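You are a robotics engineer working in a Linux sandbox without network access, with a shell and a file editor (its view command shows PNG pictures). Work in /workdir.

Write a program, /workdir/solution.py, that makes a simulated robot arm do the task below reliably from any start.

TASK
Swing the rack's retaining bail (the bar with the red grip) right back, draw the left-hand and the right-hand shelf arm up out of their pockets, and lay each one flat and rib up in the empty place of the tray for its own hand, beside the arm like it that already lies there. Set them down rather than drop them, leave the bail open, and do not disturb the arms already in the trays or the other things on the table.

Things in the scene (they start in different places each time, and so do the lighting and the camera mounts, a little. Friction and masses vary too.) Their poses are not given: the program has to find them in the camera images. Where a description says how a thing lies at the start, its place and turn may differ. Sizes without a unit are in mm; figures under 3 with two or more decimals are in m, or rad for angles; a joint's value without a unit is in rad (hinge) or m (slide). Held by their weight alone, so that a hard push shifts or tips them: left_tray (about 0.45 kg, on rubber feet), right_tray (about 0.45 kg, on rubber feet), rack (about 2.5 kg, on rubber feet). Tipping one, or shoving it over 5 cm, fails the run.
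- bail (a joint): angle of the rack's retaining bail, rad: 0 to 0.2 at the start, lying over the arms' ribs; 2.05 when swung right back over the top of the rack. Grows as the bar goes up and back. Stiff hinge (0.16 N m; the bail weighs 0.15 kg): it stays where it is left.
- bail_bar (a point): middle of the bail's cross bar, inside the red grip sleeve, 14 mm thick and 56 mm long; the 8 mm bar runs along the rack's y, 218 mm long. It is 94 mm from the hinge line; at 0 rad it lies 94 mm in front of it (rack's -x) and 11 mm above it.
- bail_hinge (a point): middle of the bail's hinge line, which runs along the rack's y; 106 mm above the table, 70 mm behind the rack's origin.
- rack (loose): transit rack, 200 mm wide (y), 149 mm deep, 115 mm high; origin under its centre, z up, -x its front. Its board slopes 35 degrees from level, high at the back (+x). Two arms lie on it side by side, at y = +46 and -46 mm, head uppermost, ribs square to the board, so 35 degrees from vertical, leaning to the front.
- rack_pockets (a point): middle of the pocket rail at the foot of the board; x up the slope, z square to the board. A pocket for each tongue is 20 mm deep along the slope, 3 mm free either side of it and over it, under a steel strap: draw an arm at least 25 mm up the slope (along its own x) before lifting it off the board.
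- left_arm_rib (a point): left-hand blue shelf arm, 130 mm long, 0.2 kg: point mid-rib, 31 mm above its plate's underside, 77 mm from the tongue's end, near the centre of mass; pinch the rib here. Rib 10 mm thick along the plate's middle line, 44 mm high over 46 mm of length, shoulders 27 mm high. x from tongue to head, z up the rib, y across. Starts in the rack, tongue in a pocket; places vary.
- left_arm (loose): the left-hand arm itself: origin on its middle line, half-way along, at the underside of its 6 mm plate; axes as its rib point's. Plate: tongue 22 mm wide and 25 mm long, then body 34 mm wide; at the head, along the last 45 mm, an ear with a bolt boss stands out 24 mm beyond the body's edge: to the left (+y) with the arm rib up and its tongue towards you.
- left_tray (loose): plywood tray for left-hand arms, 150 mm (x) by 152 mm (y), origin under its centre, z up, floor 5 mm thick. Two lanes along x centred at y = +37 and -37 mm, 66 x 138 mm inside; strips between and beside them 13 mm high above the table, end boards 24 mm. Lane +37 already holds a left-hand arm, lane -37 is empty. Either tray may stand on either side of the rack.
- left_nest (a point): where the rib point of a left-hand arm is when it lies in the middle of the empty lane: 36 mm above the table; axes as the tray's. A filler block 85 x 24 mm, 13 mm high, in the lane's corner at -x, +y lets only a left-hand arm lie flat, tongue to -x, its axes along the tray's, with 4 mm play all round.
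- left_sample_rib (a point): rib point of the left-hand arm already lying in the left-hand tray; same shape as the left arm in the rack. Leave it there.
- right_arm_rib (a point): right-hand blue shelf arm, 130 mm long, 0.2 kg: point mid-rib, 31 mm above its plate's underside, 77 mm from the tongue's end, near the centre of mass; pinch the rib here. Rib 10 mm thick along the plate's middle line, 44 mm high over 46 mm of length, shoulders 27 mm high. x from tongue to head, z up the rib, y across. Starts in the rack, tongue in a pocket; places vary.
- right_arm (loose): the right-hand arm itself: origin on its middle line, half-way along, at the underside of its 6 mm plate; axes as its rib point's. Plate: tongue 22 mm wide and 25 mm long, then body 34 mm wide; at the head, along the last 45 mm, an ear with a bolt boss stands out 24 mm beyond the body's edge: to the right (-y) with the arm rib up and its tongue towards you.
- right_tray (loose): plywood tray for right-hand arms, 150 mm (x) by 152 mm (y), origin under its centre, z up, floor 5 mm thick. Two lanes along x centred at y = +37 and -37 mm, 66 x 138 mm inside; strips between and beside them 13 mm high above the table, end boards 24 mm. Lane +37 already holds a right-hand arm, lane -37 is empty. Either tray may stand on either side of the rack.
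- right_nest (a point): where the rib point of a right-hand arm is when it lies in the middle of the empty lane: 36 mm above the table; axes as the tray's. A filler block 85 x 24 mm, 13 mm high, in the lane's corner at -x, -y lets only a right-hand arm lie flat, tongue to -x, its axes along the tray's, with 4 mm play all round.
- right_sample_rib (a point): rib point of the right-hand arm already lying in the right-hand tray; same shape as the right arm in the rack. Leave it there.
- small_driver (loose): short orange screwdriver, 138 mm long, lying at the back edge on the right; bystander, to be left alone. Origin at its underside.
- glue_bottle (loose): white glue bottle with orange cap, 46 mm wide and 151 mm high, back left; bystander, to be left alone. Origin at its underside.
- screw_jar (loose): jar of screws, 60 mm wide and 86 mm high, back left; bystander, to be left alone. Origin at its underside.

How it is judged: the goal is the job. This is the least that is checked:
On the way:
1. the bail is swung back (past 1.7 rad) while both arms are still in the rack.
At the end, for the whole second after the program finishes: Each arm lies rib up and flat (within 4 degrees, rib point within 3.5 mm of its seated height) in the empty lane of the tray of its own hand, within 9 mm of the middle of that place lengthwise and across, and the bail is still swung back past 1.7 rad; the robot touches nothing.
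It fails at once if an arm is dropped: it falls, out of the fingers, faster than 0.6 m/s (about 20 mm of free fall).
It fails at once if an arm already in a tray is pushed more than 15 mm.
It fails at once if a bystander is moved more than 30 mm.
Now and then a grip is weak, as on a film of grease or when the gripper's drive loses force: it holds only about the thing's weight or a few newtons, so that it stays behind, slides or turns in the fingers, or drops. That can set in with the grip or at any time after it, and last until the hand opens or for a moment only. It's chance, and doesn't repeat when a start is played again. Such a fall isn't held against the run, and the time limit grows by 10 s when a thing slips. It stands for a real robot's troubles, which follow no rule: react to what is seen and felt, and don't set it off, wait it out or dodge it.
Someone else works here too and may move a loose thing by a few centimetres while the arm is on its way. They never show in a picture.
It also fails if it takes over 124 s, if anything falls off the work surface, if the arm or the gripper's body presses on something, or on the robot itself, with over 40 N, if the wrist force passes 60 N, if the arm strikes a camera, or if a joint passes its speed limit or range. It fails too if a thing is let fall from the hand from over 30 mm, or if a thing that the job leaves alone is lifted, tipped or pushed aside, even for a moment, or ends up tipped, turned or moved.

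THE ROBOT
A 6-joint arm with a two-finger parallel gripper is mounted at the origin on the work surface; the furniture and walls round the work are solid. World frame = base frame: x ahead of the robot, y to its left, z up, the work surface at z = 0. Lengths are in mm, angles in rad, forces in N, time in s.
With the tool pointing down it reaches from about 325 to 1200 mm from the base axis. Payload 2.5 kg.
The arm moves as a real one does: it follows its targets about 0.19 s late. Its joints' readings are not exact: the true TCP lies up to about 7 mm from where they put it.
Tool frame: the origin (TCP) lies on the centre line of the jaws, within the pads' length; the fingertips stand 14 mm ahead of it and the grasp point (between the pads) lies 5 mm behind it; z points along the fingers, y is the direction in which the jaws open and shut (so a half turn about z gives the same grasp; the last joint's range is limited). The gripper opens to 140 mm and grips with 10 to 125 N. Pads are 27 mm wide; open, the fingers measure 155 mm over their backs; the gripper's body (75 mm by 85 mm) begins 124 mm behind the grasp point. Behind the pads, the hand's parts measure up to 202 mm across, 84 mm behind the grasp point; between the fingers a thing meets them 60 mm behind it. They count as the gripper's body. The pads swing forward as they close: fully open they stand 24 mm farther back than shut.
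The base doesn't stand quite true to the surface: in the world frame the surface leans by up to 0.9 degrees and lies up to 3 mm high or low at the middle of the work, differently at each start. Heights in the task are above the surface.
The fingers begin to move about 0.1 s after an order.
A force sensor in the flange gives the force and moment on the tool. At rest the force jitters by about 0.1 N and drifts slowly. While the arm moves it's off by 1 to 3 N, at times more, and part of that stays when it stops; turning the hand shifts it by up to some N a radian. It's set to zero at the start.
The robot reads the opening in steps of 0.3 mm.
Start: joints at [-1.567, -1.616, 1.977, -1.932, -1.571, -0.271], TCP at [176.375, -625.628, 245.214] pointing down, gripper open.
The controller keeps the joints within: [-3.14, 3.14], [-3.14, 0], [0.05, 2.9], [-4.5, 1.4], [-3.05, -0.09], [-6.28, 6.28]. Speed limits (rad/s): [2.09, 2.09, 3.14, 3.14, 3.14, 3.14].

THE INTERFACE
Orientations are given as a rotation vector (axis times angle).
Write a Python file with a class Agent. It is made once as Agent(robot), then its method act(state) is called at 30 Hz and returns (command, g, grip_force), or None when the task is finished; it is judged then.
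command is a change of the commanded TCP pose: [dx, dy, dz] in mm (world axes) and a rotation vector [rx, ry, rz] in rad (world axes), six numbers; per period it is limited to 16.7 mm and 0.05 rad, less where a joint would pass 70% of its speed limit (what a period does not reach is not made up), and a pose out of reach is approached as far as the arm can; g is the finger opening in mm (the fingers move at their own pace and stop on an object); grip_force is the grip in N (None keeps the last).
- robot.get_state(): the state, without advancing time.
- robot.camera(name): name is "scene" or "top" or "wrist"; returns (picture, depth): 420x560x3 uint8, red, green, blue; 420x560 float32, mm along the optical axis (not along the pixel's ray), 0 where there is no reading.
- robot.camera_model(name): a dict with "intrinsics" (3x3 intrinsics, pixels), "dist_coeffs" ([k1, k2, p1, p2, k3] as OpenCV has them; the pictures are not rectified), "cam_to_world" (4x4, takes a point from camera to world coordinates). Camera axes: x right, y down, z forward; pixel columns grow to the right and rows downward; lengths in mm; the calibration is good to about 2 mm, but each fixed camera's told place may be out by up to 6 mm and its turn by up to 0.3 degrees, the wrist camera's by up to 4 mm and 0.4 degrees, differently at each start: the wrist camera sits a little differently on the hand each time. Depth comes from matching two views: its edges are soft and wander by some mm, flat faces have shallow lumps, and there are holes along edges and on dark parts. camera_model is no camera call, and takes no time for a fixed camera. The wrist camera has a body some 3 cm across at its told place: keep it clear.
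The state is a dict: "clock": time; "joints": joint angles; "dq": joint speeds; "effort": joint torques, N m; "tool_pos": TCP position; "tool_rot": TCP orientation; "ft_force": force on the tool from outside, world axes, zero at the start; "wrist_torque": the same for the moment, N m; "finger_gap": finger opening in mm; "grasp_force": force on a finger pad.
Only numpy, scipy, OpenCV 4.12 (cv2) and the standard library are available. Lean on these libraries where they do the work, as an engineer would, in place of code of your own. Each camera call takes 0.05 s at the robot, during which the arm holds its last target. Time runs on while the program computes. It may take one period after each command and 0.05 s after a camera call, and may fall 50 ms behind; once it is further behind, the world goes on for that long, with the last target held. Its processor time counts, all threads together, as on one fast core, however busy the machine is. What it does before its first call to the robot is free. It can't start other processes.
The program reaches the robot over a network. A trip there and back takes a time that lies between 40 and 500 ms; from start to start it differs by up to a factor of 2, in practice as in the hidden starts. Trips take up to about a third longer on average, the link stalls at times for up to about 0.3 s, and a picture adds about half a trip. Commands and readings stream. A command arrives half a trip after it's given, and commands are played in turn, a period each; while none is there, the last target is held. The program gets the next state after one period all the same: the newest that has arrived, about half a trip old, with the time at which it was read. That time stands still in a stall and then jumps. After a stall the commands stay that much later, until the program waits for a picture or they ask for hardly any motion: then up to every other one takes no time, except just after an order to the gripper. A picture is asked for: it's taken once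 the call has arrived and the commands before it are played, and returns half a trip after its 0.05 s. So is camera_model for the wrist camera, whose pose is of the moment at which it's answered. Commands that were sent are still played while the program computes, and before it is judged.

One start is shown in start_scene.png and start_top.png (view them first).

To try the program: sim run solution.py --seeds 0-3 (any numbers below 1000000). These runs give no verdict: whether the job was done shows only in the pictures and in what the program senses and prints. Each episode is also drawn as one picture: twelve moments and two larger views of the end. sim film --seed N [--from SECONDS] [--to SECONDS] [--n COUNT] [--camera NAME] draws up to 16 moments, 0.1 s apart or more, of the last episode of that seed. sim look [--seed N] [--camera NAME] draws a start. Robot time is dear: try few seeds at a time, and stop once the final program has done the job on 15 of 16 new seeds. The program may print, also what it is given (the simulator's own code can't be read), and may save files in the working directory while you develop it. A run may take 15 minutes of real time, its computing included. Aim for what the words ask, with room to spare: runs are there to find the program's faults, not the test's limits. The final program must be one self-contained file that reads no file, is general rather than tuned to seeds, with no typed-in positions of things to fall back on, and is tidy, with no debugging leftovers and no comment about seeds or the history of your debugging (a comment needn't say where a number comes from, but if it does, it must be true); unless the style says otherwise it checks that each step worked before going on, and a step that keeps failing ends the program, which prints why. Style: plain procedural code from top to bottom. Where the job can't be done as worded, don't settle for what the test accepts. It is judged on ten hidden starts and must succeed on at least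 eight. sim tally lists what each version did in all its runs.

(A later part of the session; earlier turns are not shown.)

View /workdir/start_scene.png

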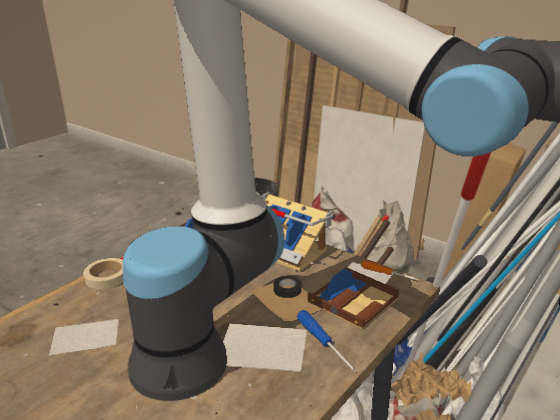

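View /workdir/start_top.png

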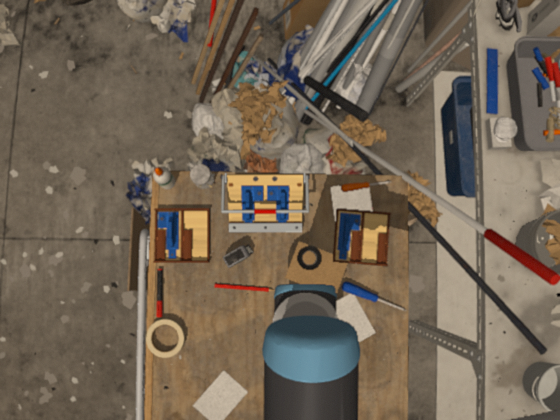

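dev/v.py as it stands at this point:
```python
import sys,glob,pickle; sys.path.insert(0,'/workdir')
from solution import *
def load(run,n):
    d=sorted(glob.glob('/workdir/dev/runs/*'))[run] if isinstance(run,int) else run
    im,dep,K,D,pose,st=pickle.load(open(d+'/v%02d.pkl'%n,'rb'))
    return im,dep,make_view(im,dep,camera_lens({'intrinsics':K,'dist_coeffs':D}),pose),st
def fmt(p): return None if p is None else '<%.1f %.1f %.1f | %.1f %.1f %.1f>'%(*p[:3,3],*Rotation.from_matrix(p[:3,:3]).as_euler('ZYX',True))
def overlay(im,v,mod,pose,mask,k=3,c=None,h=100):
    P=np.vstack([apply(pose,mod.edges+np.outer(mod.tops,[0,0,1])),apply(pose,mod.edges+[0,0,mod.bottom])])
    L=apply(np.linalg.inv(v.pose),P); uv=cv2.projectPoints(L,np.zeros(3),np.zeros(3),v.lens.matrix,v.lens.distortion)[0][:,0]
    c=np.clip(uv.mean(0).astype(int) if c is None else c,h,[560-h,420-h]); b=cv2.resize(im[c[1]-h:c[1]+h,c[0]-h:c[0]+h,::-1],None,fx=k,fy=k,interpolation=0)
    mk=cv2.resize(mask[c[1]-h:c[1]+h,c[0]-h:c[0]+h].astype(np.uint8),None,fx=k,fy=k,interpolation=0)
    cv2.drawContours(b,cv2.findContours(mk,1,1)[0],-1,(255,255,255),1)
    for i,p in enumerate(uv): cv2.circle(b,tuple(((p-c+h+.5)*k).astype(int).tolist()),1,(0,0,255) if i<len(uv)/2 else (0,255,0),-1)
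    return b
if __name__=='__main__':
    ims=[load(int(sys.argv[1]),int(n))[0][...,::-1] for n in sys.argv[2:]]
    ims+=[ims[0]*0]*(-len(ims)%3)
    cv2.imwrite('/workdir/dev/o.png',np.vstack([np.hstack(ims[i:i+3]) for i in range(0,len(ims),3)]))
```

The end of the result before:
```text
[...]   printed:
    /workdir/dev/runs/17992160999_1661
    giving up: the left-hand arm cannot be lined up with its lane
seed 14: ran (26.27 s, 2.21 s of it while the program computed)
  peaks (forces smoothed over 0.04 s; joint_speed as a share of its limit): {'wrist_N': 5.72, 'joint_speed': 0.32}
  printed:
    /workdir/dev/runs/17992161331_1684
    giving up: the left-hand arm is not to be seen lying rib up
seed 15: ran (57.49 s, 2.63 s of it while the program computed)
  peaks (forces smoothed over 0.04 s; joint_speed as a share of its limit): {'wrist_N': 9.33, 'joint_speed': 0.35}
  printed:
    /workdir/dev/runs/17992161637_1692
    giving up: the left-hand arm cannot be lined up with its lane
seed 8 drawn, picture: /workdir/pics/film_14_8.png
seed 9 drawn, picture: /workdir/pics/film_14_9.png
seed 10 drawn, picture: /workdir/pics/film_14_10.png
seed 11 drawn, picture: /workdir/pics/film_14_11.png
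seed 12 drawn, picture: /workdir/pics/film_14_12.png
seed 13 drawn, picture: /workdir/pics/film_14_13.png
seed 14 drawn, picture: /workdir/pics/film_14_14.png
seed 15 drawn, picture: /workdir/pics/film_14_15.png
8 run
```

```bash
cd /workdir/dev/runs; for d in 17992159846_1603 17992159844_1609 17992160999_1661 17992161637_1692; do echo == $d; tail -22 $d/log.txt; done; cat 17992161331_1684/log.txt
```

```bash
cd /workdir/dev; python3 - <<'E'
from v import *
ims=[]
for d in '17992159846_1603 17992159844_1609 17992160999_1661 17992161637_1692 17992161331_1684'.split():
    n=len(glob.glob('runs/'+d+'/v*')); 
    for k in ([n-6] if n>8 else [n-1]):
        im,dep,v,st=load('runs/'+d,k); ims.append(np.hstack([im[...,::-1],np.dstack([v.blue,v.dark,v.brown]).astype(np.uint8)*200]))
ims.append(ims[0]*0)
cv2.imwrite('o.png',np.vstack([np.hstack(ims[i:i+2]) for i in (0,2,4)]))
E
```

View /workdir/dev/o.png

```text
== 17992159846_1603
 82.62     match_tray <389.4 330.0 8.0 | -5.9 0.0 0.0>
 82.62     refine <389.4 330.0 8.0 | -5.9 0.0 0.0> 0.00 0.00 0.00
 84.92 VIEW 20 <395.9 308.5 201.3 | -5.7 13.2 179.9> dq 0.0016
 84.92     refine <397.1 308.3 205.7 | -5.7 0.1 -0.4> 0.57 1.00 0.97
 84.92     see_in_hand <0.1 0.1 -4.6 | 0.0 13.1 179.7>
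 84.92     match_tray <389.4 330.0 8.0 | -3.9 0.0 0.0>
 84.92     refine <389.4 330.0 8.0 | -3.9 0.0 0.0> 0.00 0.00 0.00
 86.96 VIEW 21 <396.0 308.4 226.4 | -5.8 13.1 -179.7> dq 0.0017
 86.96     refine <396.9 308.2 230.6 | -5.7 -0.4 0.1> 0.47 1.00 0.98
 86.96     see_in_hand <-0.0 0.1 -4.3 | -0.2 13.4 179.7>
 86.96     match_tray <389.4 330.0 8.0 | -3.9 0.0 0.0>
 86.96     refine <389.4 330.0 8.0 | -3.9 0.0 0.0> 0.00 0.00 0.00
 89.05 VIEW 22 <396.2 308.3 251.6 | -6.0 13.5 -179.7> dq 0.0010
 89.05     refine <397.3 308.0 256.1 | -5.8 0.3 0.2> 0.50 0.98 0.96
 89.05     see_in_hand <0.0 0.2 -4.6 | -0.2 13.1 179.9>
 89.05     match_tray <389.4 330.0 8.0 | -3.9 0.0 0.0>
 89.05     refine <389.4 330.0 8.0 | -3.9 0.0 0.0> 0.00 0.00 0.00
 91.29 VIEW 23 <396.0 308.4 276.3 | -6.1 13.1 -179.9> dq 0.0018
 91.29     refine <397.1 308.2 280.6 | -6.0 -0.2 -0.2> 0.50 1.00 0.97
 91.29     see_in_hand <0.0 0.0 -4.4 | -0.1 13.4 179.7>
 91.29     match_tray <389.4 330.0 8.0 | -3.9 0.0 0.0>
 91.29     refine <389.4 330.0 8.0 | -3.9 0.0 0.0> 0.00 0.00 0.00
== 17992159844_1609
 43.32     match_tray <405.7 -159.7 10.8 | 5.5 0.0 0.0>
 43.32     refine <405.7 -159.7 10.8 | 5.5 0.0 0.0> 0.00 0.00 0.00
 45.28 VIEW 11 <427.7 -198.6 203.8 | 5.7 13.2 179.9> dq 0.0016
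 45.28     refine <427.7 -198.5 208.9 | 4.8 0.4 -0.1> 0.53 1.00 0.97
 45.28     see_in_hand <-1.1 -0.1 -5.0 | 0.9 12.7 -179.8>
 45.28     match_tray <405.7 -159.7 10.8 | 5.5 0.0 0.0>
 45.28     refine <405.7 -159.7 10.8 | 5.5 0.0 0.0> 0.00 0.00 0.00
 47.28 VIEW 12 <427.4 -198.8 228.5 | 6.4 12.8 -180.0> dq 0.0015
 47.28     refine <427.3 -198.7 233.4 | 5.5 -0.2 0.2> 0.52 1.00 0.95
 47.28     see_in_hand <-1.2 -0.0 -4.8 | 0.9 13.0 -179.6>
 47.28     match_tray <405.7 -159.7 10.8 | 5.5 0.0 0.0>
 47.28     refine <405.7 -159.7 10.8 | 5.5 0.0 0.0> 0.00 0.00 0.00
 49.23 VIEW 13 <427.5 -198.7 253.7 | 6.4 13.0 179.9> dq 0.0019
 49.23     refine <427.6 -198.6 258.6 | 5.5 -0.1 0.0> 0.52 1.00 0.97
 49.23     see_in_hand <-1.0 -0.0 -4.8 | 0.9 13.1 -179.6>
 49.23     match_tray <407.7 -159.5 10.8 | 5.5 0.0 0.0>
 49.23     refine <407.7 -159.5 10.8 | 5.5 0.0 0.0> 0.00 0.00 0.00
 51.13 VIEW 14 <427.4 -198.7 278.7 | 6.4 13.1 179.9> dq 0.0015
 51.13     refine <427.6 -198.7 283.7 | 5.6 0.2 -0.0> 0.52 0.98 0.96
 51.13     see_in_hand <-0.9 -0.0 -5.0 | 0.8 12.9 -179.7>
 51.13     match_tray <407.7 -159.5 10.8 | 5.5 0.0 0.0>
 51.13     refine <407.7 -159.5 10.8 | 5.5 0.0 0.0> 0.00 0.00 0.00
== 17992160999_1661
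 48.32     match_tray <413.4 316.8 11.6 | -9.7 0.0 0.0>
 48.32     refine <413.4 316.8 11.6 | -9.7 0.0 0.0> 0.00 0.00 0.00
 50.32 VIEW 11 <422.1 275.1 204.2 | -6.2 12.7 -179.8> dq 0.0018
 50.32     refine <423.0 274.5 209.3 | -6.7 -0.2 0.3> 0.50 1.00 0.98
 50.32     see_in_hand <-0.3 0.4 -5.2 | 0.5 12.8 -179.8>
 50.32     match_tray <413.6 318.8 11.6 | -9.7 0.0 0.0>
 50.32     refine <413.6 318.8 11.6 | -9.7 0.0 0.0> 0.00 0.00 0.00
 52.67 VIEW 12 <422.2 275.1 229.3 | -5.3 12.9 179.9> dq 0.0016
 52.67     refine <423.1 274.6 234.4 | -5.7 0.1 0.1> 0.50 1.00 0.97
 52.67     see_in_hand <-0.3 0.5 -5.2 | 0.5 12.8 -179.7>
 52.67     match_tray <413.6 318.8 11.6 | -9.7 0.0 0.0>
 52.67     refine <413.6 318.8 11.6 | -9.7 0.0 0.0> 0.00 0.00 0.00
 54.84 VIEW 13 <422.3 275.1 254.4 | -5.3 12.8 179.8> dq 0.0015
 54.84     refine <423.1 274.7 259.5 | -5.7 -0.3 -0.3> 0.51 1.00 0.96
 54.84     see_in_hand <-0.3 0.4 -5.2 | 0.4 13.0 180.0>
 54.84     match_tray <413.6 318.8 11.6 | -9.7 0.0 0.0>
 54.84     refine <413.6 318.8 11.6 | -9.7 0.0 0.0> 0.00 0.00 0.00
 57.09 VIEW 14 <422.3 275.1 279.4 | -5.2 13.0 -179.9> dq 0.0016
 57.09     refine <423.3 274.6 284.7 | -5.6 0.4 -0.1> 0.51 1.00 0.97
 57.09     see_in_hand <-0.2 0.3 -5.4 | 0.3 12.6 179.8>
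 57.09     match_tray <413.6 318.8 11.6 | -9.7 0.0 0.0>
 57.09     refine <413.6 318.8 11.6 | -9.7 0.0 0.0> 0.00 0.00 0.00
== 17992161637_1692
 47.42     match_tray <385.3 -206.9 2.9 | -3.9 0.0 0.0>
 47.42     refine <385.3 -206.9 2.9 | -3.9 0.0 0.0> 0.00 0.00 0.00
 49.51 VIEW 11 <396.7 -247.8 195.8 | 0.5 12.8 -180.0> dq 0.0011
 49.51     refine <397.6 -247.6 200.8 | -0.4 0.0 -0.0> 0.51 0.91 0.95
 49.51     see_in_hand <-0.2 -0.2 -5.0 | 0.8 12.8 -179.9>
 49.51     match_tray <385.3 -206.9 2.9 | -3.9 0.0 0.0>
 49.51     refine <385.3 -206.9 2.9 | -3.9 0.0 0.0> 0.00 0.00 0.00
 51.63 VIEW 12 <396.4 -248.0 220.8 | 1.0 12.8 -179.9> dq 0.0009
 51.63     refine <397.3 -247.9 225.4 | 0.2 -0.3 0.3> 0.53 0.93 0.96
 51.63     see_in_hand <-0.2 -0.1 -4.7 | 0.8 13.1 -179.6>
 51.63     match_tray <385.3 -206.9 2.9 | -3.9 0.0 0.0>
 51.63     refine <385.3 -206.9 2.9 | -3.9 0.0 0.0> 0.00 0.00 0.00
 53.79 VIEW 13 <396.4 -247.9 246.1 | 0.9 13.1 179.8> dq 0.0016
 53.79     refine <397.4 -247.8 250.9 | 0.2 0.2 -0.2> 0.52 0.94 0.96
 53.79     see_in_hand <-0.1 -0.1 -4.9 | 0.7 12.9 -179.8>
 53.79     match_tray <385.3 -206.9 2.9 | -3.9 0.0 0.0>
 53.79     refine <385.3 -206.9 2.9 | -3.9 0.0 0.0> 0.00 0.00 0.00
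 55.88 VIEW 14 <396.3 -247.9 270.9 | 0.8 12.9 -180.0> dq 0.0016
 55.88     refine <397.4 -247.7 275.8 | 0.3 0.3 -0.2> 0.54 0.93 0.96
 55.88     see_in_hand <-0.1 -0.2 -5.0 | 0.6 12.6 179.9>
 55.88     match_tray <383.3 -206.9 2.9 | -3.9 0.0 0.0>
 55.88     refine <383.3 -206.9 2.9 | -3.9 0.0 0.0> 0.00 0.00 0.00
  0.00 VIEW 1 <176.4 -625.6 245.2 | -74.3 -0.0 -180.0> dq 0.0020
  0.00     find_rack <551.7 54.4 103.0 | 1.9 -0.2 -0.8> 0.00 93.33
  0.00     match_tray <409.6 -190.3 -3.0 | -4.1 0.0 0.0>
  0.00     match_tray <409.6 302.0 -3.0 | 7.9 0.0 0.0>
  8.64 VIEW 2 <458.1 52.5 181.0 | -88.1 -0.8 -179.8> dq 0.0009
  8.64     mount_error [-1.    0.42 -0.11]
  8.64 VIEW 3 <458.1 52.5 181.0 | -88.1 -0.8 -179.8> dq 0.0009
  8.64     find_rack <550.8 37.9 104.0 | -1.4 -0.2 -0.3> 0.07 93.51
 11.47 feel_along -> False peakF [ 0.9 -0.1  1.3] gap 40.0 gf 0.0 q3 2.44 z 104.53
 12.32 pinch -> True peakF [-2.8 -0.2  0.4] gap 13.2 gf 12.5 q3 2.44 z 104.06
 17.05 feel_along -> False peakF [ 2.2 -0.9 -6.7] gap 13.2 gf 9.8 q3 2.44 z 179.06
 17.57 open_hand -> None peakF [ 2.3 -5.4 -1.5] gap 35.8 gf 0.0 q3 2.14 z 179.13
 21.89 VIEW 4 <505.4 39.9 253.8 | -1.4 -0.2 179.7> dq 0.0016
 21.89     find_rack <550.8 38.7 103.7 | -1.4 -0.1 -0.1> 2.03 95.03
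 21.89 open_bail -> <550.8 38.7 103.7 | -1.4 -0.1 -0.1> 2.03 95.03 ns peakF [-7.2  1.9  3.3] gap 139.9 gf 0.0 q3 2.44 z 253.82
 21.89     refine <471.2 74.7 90.9 | -20.9 -33.6 10.8> 0.66 0.26 0.57
 21.89     refine <498.3 117.7 105.0 | -163.1 -14.6 57.3> 0.76 0.23 0.25
 21.89     refine <475.7 106.1 114.8 | -8.5 -17.6 -51.8> 0.64 0.19 0.15
 21.89     refine <470.9 75.2 90.6 | -21.3 -33.6 10.9> 0.66 0.26 0.59
 21.89     refine <471.8 86.6 91.3 | -1.4 -35.1 0.0> 0.78 0.96 0.94
 24.18 VIEW 5 <470.8 40.7 240.0 | -1.4 0.0 180.0> dq 0.0008
 24.18     refine <470.8 40.7 50.0 | -1.4 0.0 0.0> 0.00 0.00 0.00
 24.18     refine <473.3 73.3 92.6 | -21.0 -33.0 10.1> 0.66 0.26 0.58
 24.18     refine <469.5 -5.4 91.2 | -1.2 -35.3 -0.4> 0.88 0.66 0.70
 24.18     refine <472.5 73.8 92.0 | -21.7 -32.9 10.9> 0.65 0.22 0.58
 24.18     refine <469.5 -5.4 91.2 | -1.2 -35.2 -0.4> 0.88 0.66 0.70
```

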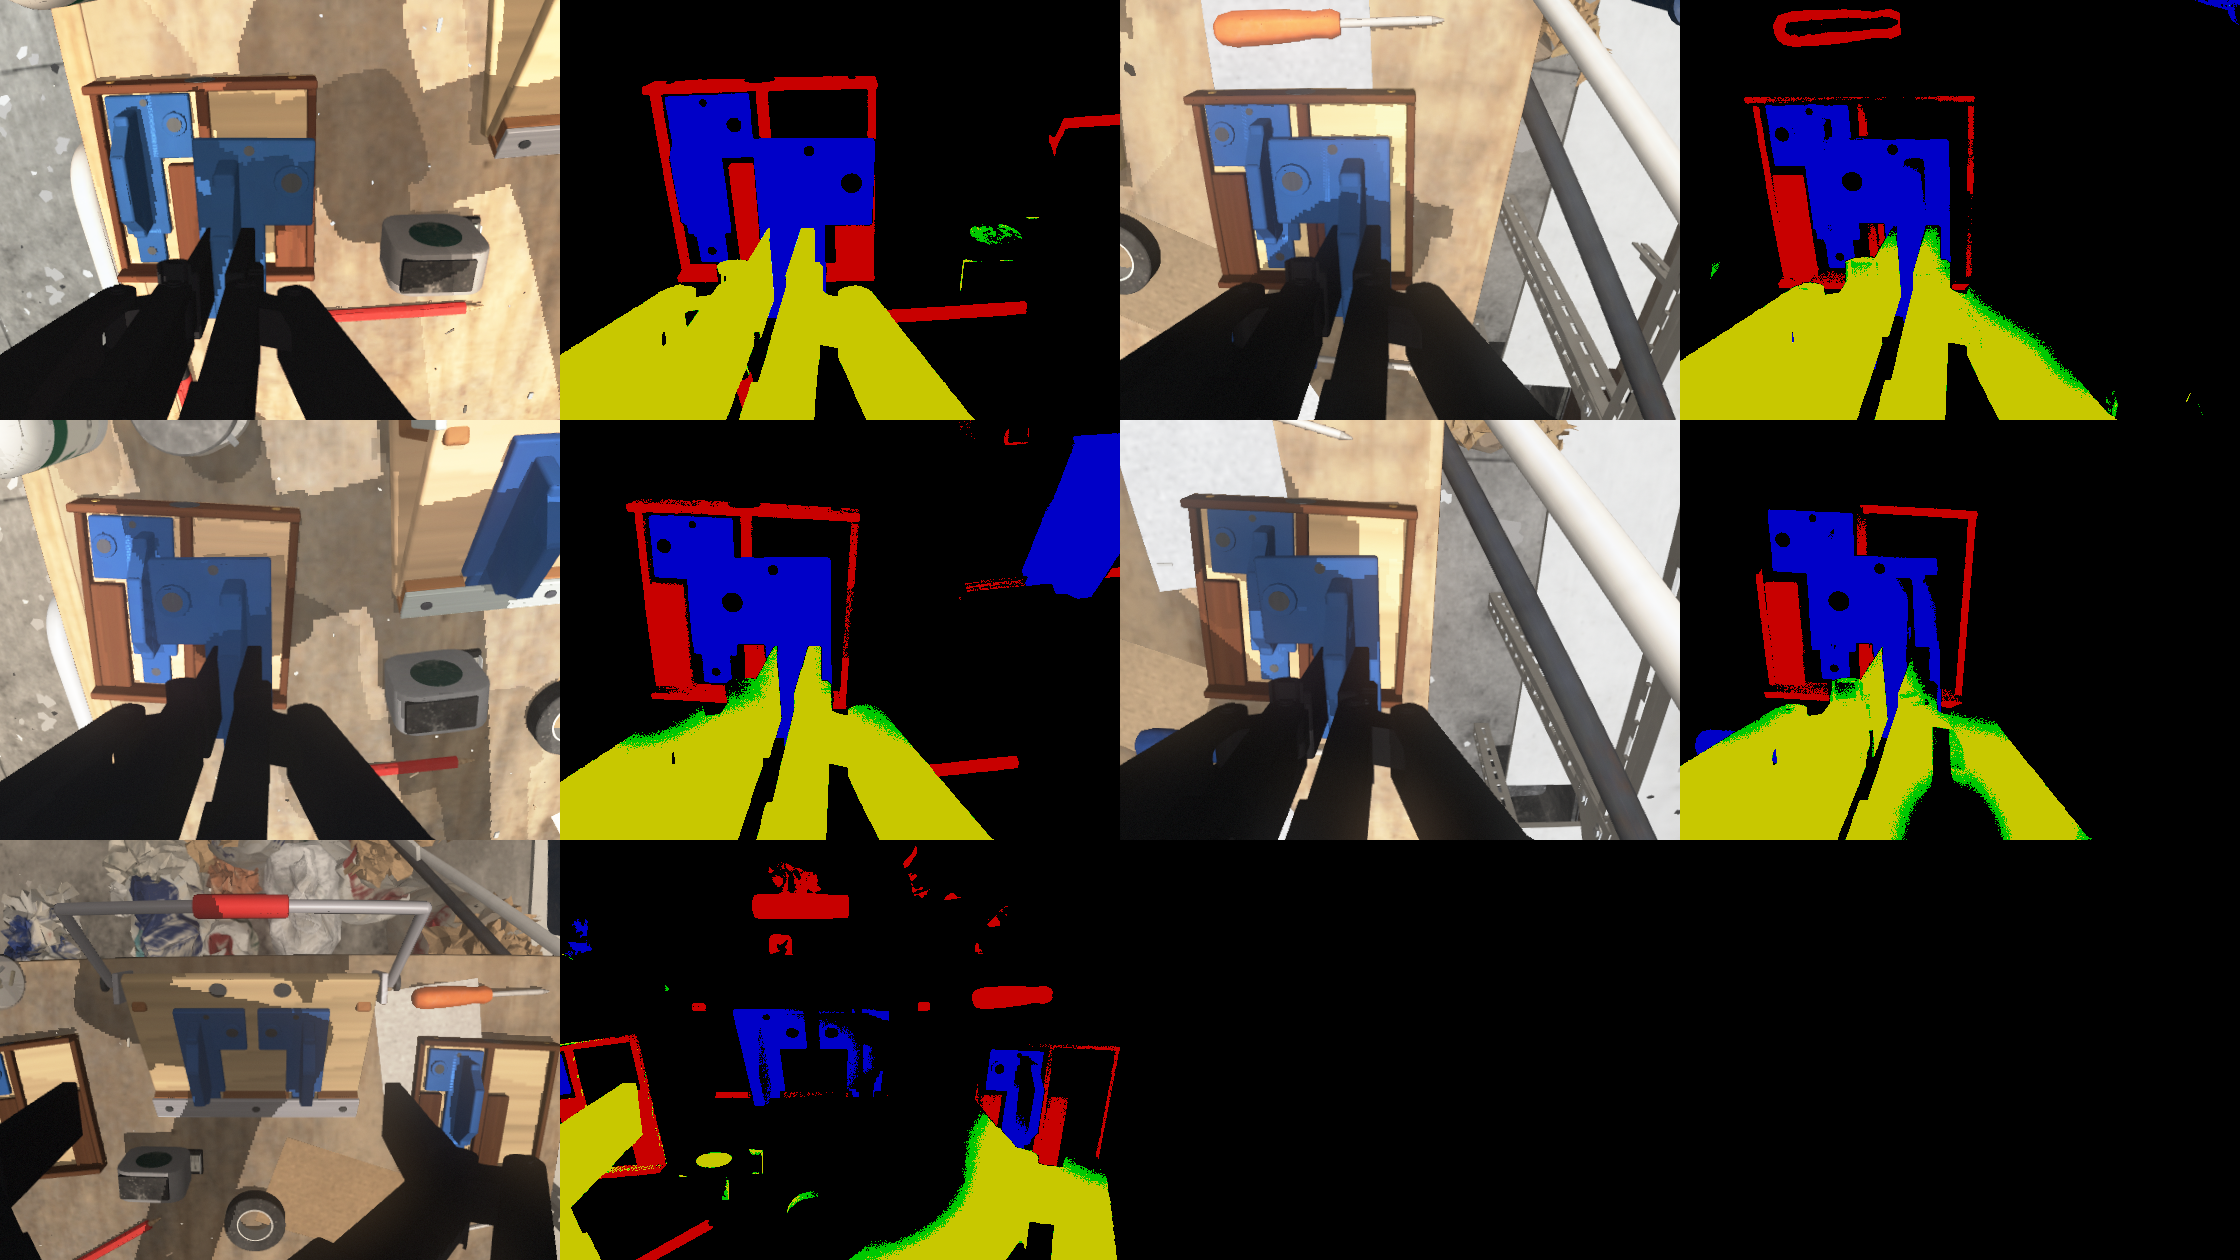

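```bash
cd /workdir/dev; cat > c1.py <<'E'
from v import *
import re
np.set_printoptions(precision=0,suppress=True,linewidth=200)
def parse(l):
    a=list(map(float,re.search(r'<(.*?)>',l).group(1).replace('|','').split())); T=shift(*a[:3]); T[:3,:3]=Rotation.from_euler('ZYX',a[3:],True).as_matrix(); return T
pc=lambda a:np.percentile(a,[3,50,97]) if len(a) else None
for d in sorted(glob.glob('runs/*')):
    lines=open(d+'/log.txt').read().split('\n'); seen=set()
    for i,l in enumerate(lines):
        if 'VIEW' in l: n=int(l.split()[2])
        if 'match_tray <' in l and n>1:
            T=parse(lines[i+1]); key=T[1,3]>0
            if key in seen: continue
            seen.add(key)
            im,dep,v,st=load(d,n); L=apply(np.linalg.inv(T),v.points); x,y,z=np.moveaxis(L,2,0)
            z=z-np.nanmedian(z[(abs(x)<95)&(abs(y)<95)&(np.maximum(abs(x),abs(y))>82)&(abs(z)<16)])
            hsv=cv2.cvtColor(im.astype(np.float32)/255,cv2.COLOR_RGB2HSV); H=(hsv[...,0]+60)%360-60; S=hsv[...,1]*255; V=im.max(2); I=im.astype(int); C=V.astype(int)-im.min(2)
            er=lambda m:cv2.erode(m.astype(np.uint8),np.ones((3,3)))>0
            bl=I[...,2]>I[...,0]
            strip=er((abs(x)<74)&(abs(y)<75)&(z>10.5)&(z<27)&~bl&((abs(y)<3)|(abs(y)>71)|(abs(x)>70))); floor=er((abs(x)<64)&(abs(y+37)<28)&(abs(z-5)<2)); table=er((abs(x)<110)&(abs(y)<110)&(abs(z)<2)&(C>20))
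            Q=apply(np.linalg.inv(tool_pose(st)),v.points); arm=er((Q[...,0]>20)&(Q[...,0]<50)&(abs(Q[...,1])<15)&(Q[...,2]<30))
            fing=er((Q[...,2]<-5)&(Q[...,2]>-60)&(abs(Q[...,1])>8))
            print(d[-4:],'H strip',pc(H[strip]),'floor',pc(H[floor]),'table',pc(H[table]),'C strip',pc(C[strip]),'| arm H',pc(H[arm]),'S',pc(S[arm]),'B-R',pc((I[...,2]-I[...,0])[arm]),'fingV',pc(V[fing]))
E
python3 c1.py; python3 - <<'E'
from v import *
ims=[]
for d,k in (('17992159844_1609',8),('17992161637_1692',8),('17992161331_1684',4)):
    im,dep,v,st=load('runs/'+d,k); hsv=cv2.cvtColor(im,cv2.COLOR_RGB2HSV); I=im.astype(int)
    cm=lambda z,lo,hi:cv2.applyColorMap(np.clip((z-lo)/(hi-lo)*255,0,255).astype(np.uint8),cv2.COLORMAP_TURBO)
    ims.append(np.hstack([im[...,::-1],cm(hsv[...,0]*2.,0,60),cm(I[...,2]-I[...,0],-30,50)]))
cv2.imwrite('o.png',np.vstack(ims))
E
```

View /workdir/dev/o.png

```text
1357 H strip [18. 20. 21.] floor [36. 37. 54.] table [30. 32. 46.] C strip [ 42.  82. 101.] | arm H [214. 215. 216.] S [137. 151. 157.] B-R [38. 72. 75.] fingV [ 26. 221. 253.]
1357 H strip [18. 20. 22.] floor [36. 37. 49.] table [30. 33. 41.] C strip [41. 58. 90.] | arm H [213. 214. 216.] S [144. 154. 158.] B-R [40. 73. 75.] fingV [ 22. 228. 249.]
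1472 H strip [19. 21. 23.] floor [31. 32. 34.] table [30. 33. 47.] C strip [39. 49. 89.] | arm H [214. 215. 217.] S [152. 158. 163.] B-R [34. 70. 74.] fingV [ 15. 200. 253.]
1472 H strip [20. 21. 23.] floor [32. 33. 57.] table [31. 34. 41.] C strip [42. 50. 82.] | arm H [214. 215. 217.] S [152. 158. 162.] B-R [ 36.  71. 138.] fingV [ 11. 219. 246.]
1473 H strip [21. 23. 24.] floor [32. 42. 50.] table [31. 35. 41.] C strip [50. 76. 86.] | arm H [215. 216. 217.] S [155. 160. 164.] B-R [37. 74. 84.] fingV [ 14. 205. 249.]
1473 H strip [21. 23. 24.] floor [32. 43. 50.] table [31. 33. 41.] C strip [47. 78. 90.] | arm H [215. 216. 217.] S [156. 161. 165.] B-R [ 36.  73. 117.] fingV [ 14. 238. 244.]
1476 H strip [17. 20. 22.] floor [29. 30. 32.] table [28. 32. 40.] C strip [30. 52. 92.] | arm H [214. 216. 217.] S [150. 155. 161.] B-R [42. 53. 66.] fingV [ 13.  18. 252.]
1476 H strip [18. 20. 22.] floor [29. 30. 36.] table [29. 31. 36.] C strip [28. 47. 79.] | arm H [214. 216. 218.] S [151. 158. 164.] B-R [39. 48. 51.] fingV [ 12. 225. 242.]
1607 H strip [19. 21. 22.] floor [33. 40. 43.] table [28. 30. 37.] C strip [37. 58. 70.] | arm H [216. 217. 218.] S [155. 160. 163.] B-R [ 36. 100. 113.] fingV [ 15. 236. 249.]
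1607 H strip [19. 21. 22.] floor [33. 49. 53.] table [27. 30. 42.] C strip [40. 71. 87.] | arm H [216. 217. 218.] S [150. 156. 159.] B-R [ 45. 124. 138.] fingV [ 18. 176. 240.]
1609 H strip [ 0. 17. 23.] floor [36. 48. 57.] table [30. 33. 38.] C strip [15. 50. 76.] | arm H [216. 218. 227.] S [ 85. 141. 156.] B-R [ 28.  94. 112.] fingV [ 30. 215. 245.]
1603 H strip [16. 18. 21.] floor [31. 33. 34.] table [28. 30. 34.] C strip [20. 46. 79.] | arm H [212. 213. 215.] S [148. 154. 160.] B-R [32. 52. 60.] fingV [ 12. 239. 248.]
1603 H strip [16. 18. 30.] floor [32. 33. 35.] table [28. 31. 40.] C strip [  3.  45. 103.] | arm H [212. 214. 215.] S [145. 151. 155.] B-R [ 36.  60. 119.] fingV [ 15.  20. 218.]
1606 H strip [18. 19. 21.] floor [32. 34. 52.] table [30. 33. 41.] C strip [39. 44. 72.] | arm H [212. 214. 215.] S [149. 153. 156.] B-R [53. 71. 74.] fingV [ 22. 170. 254.]
1606 H strip [17. 19. 21.] floor [33. 34. 49.] table [30. 33. 42.] C strip [36. 42. 77.] | arm H [213. 214. 215.] S [150. 154. 158.] B-R [ 50.  66. 121.] fingV [ 17. 206. 238.]
1640 H strip [20. 22. 24.] floor [37. 38. 57.] table [30. 33. 43.] C strip [38. 44. 80.] | arm H [214. 215. 216.] S [153. 160. 164.] B-R [39. 74. 77.] fingV [ 18. 165. 253.]
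1640 H strip [20. 22. 24.] floor [37. 39. 57.] table [31. 33. 40.] C strip [36. 42. 78.] | arm H [214. 215. 216.] S [155. 161. 166.] B-R [37. 71. 74.] fingV [11. 16. 28.]
1661 H strip [13. 20. 22.] floor [29. 30. 32.] table [30. 33. 43.] C strip [31. 51. 91.] | arm H [216. 218. 219.] S [138. 148. 155.] B-R [49. 73. 79.] fingV [ 31. 225. 254.]
1692 H strip [14. 19. 25.] floor [42. 54. 56.] table [30. 33. 41.] C strip [14. 43. 75.] | arm H [217. 219. 230.] S [ 72. 131. 149.] B-R [19. 57. 71.] fingV [ 32. 168. 248.]
```

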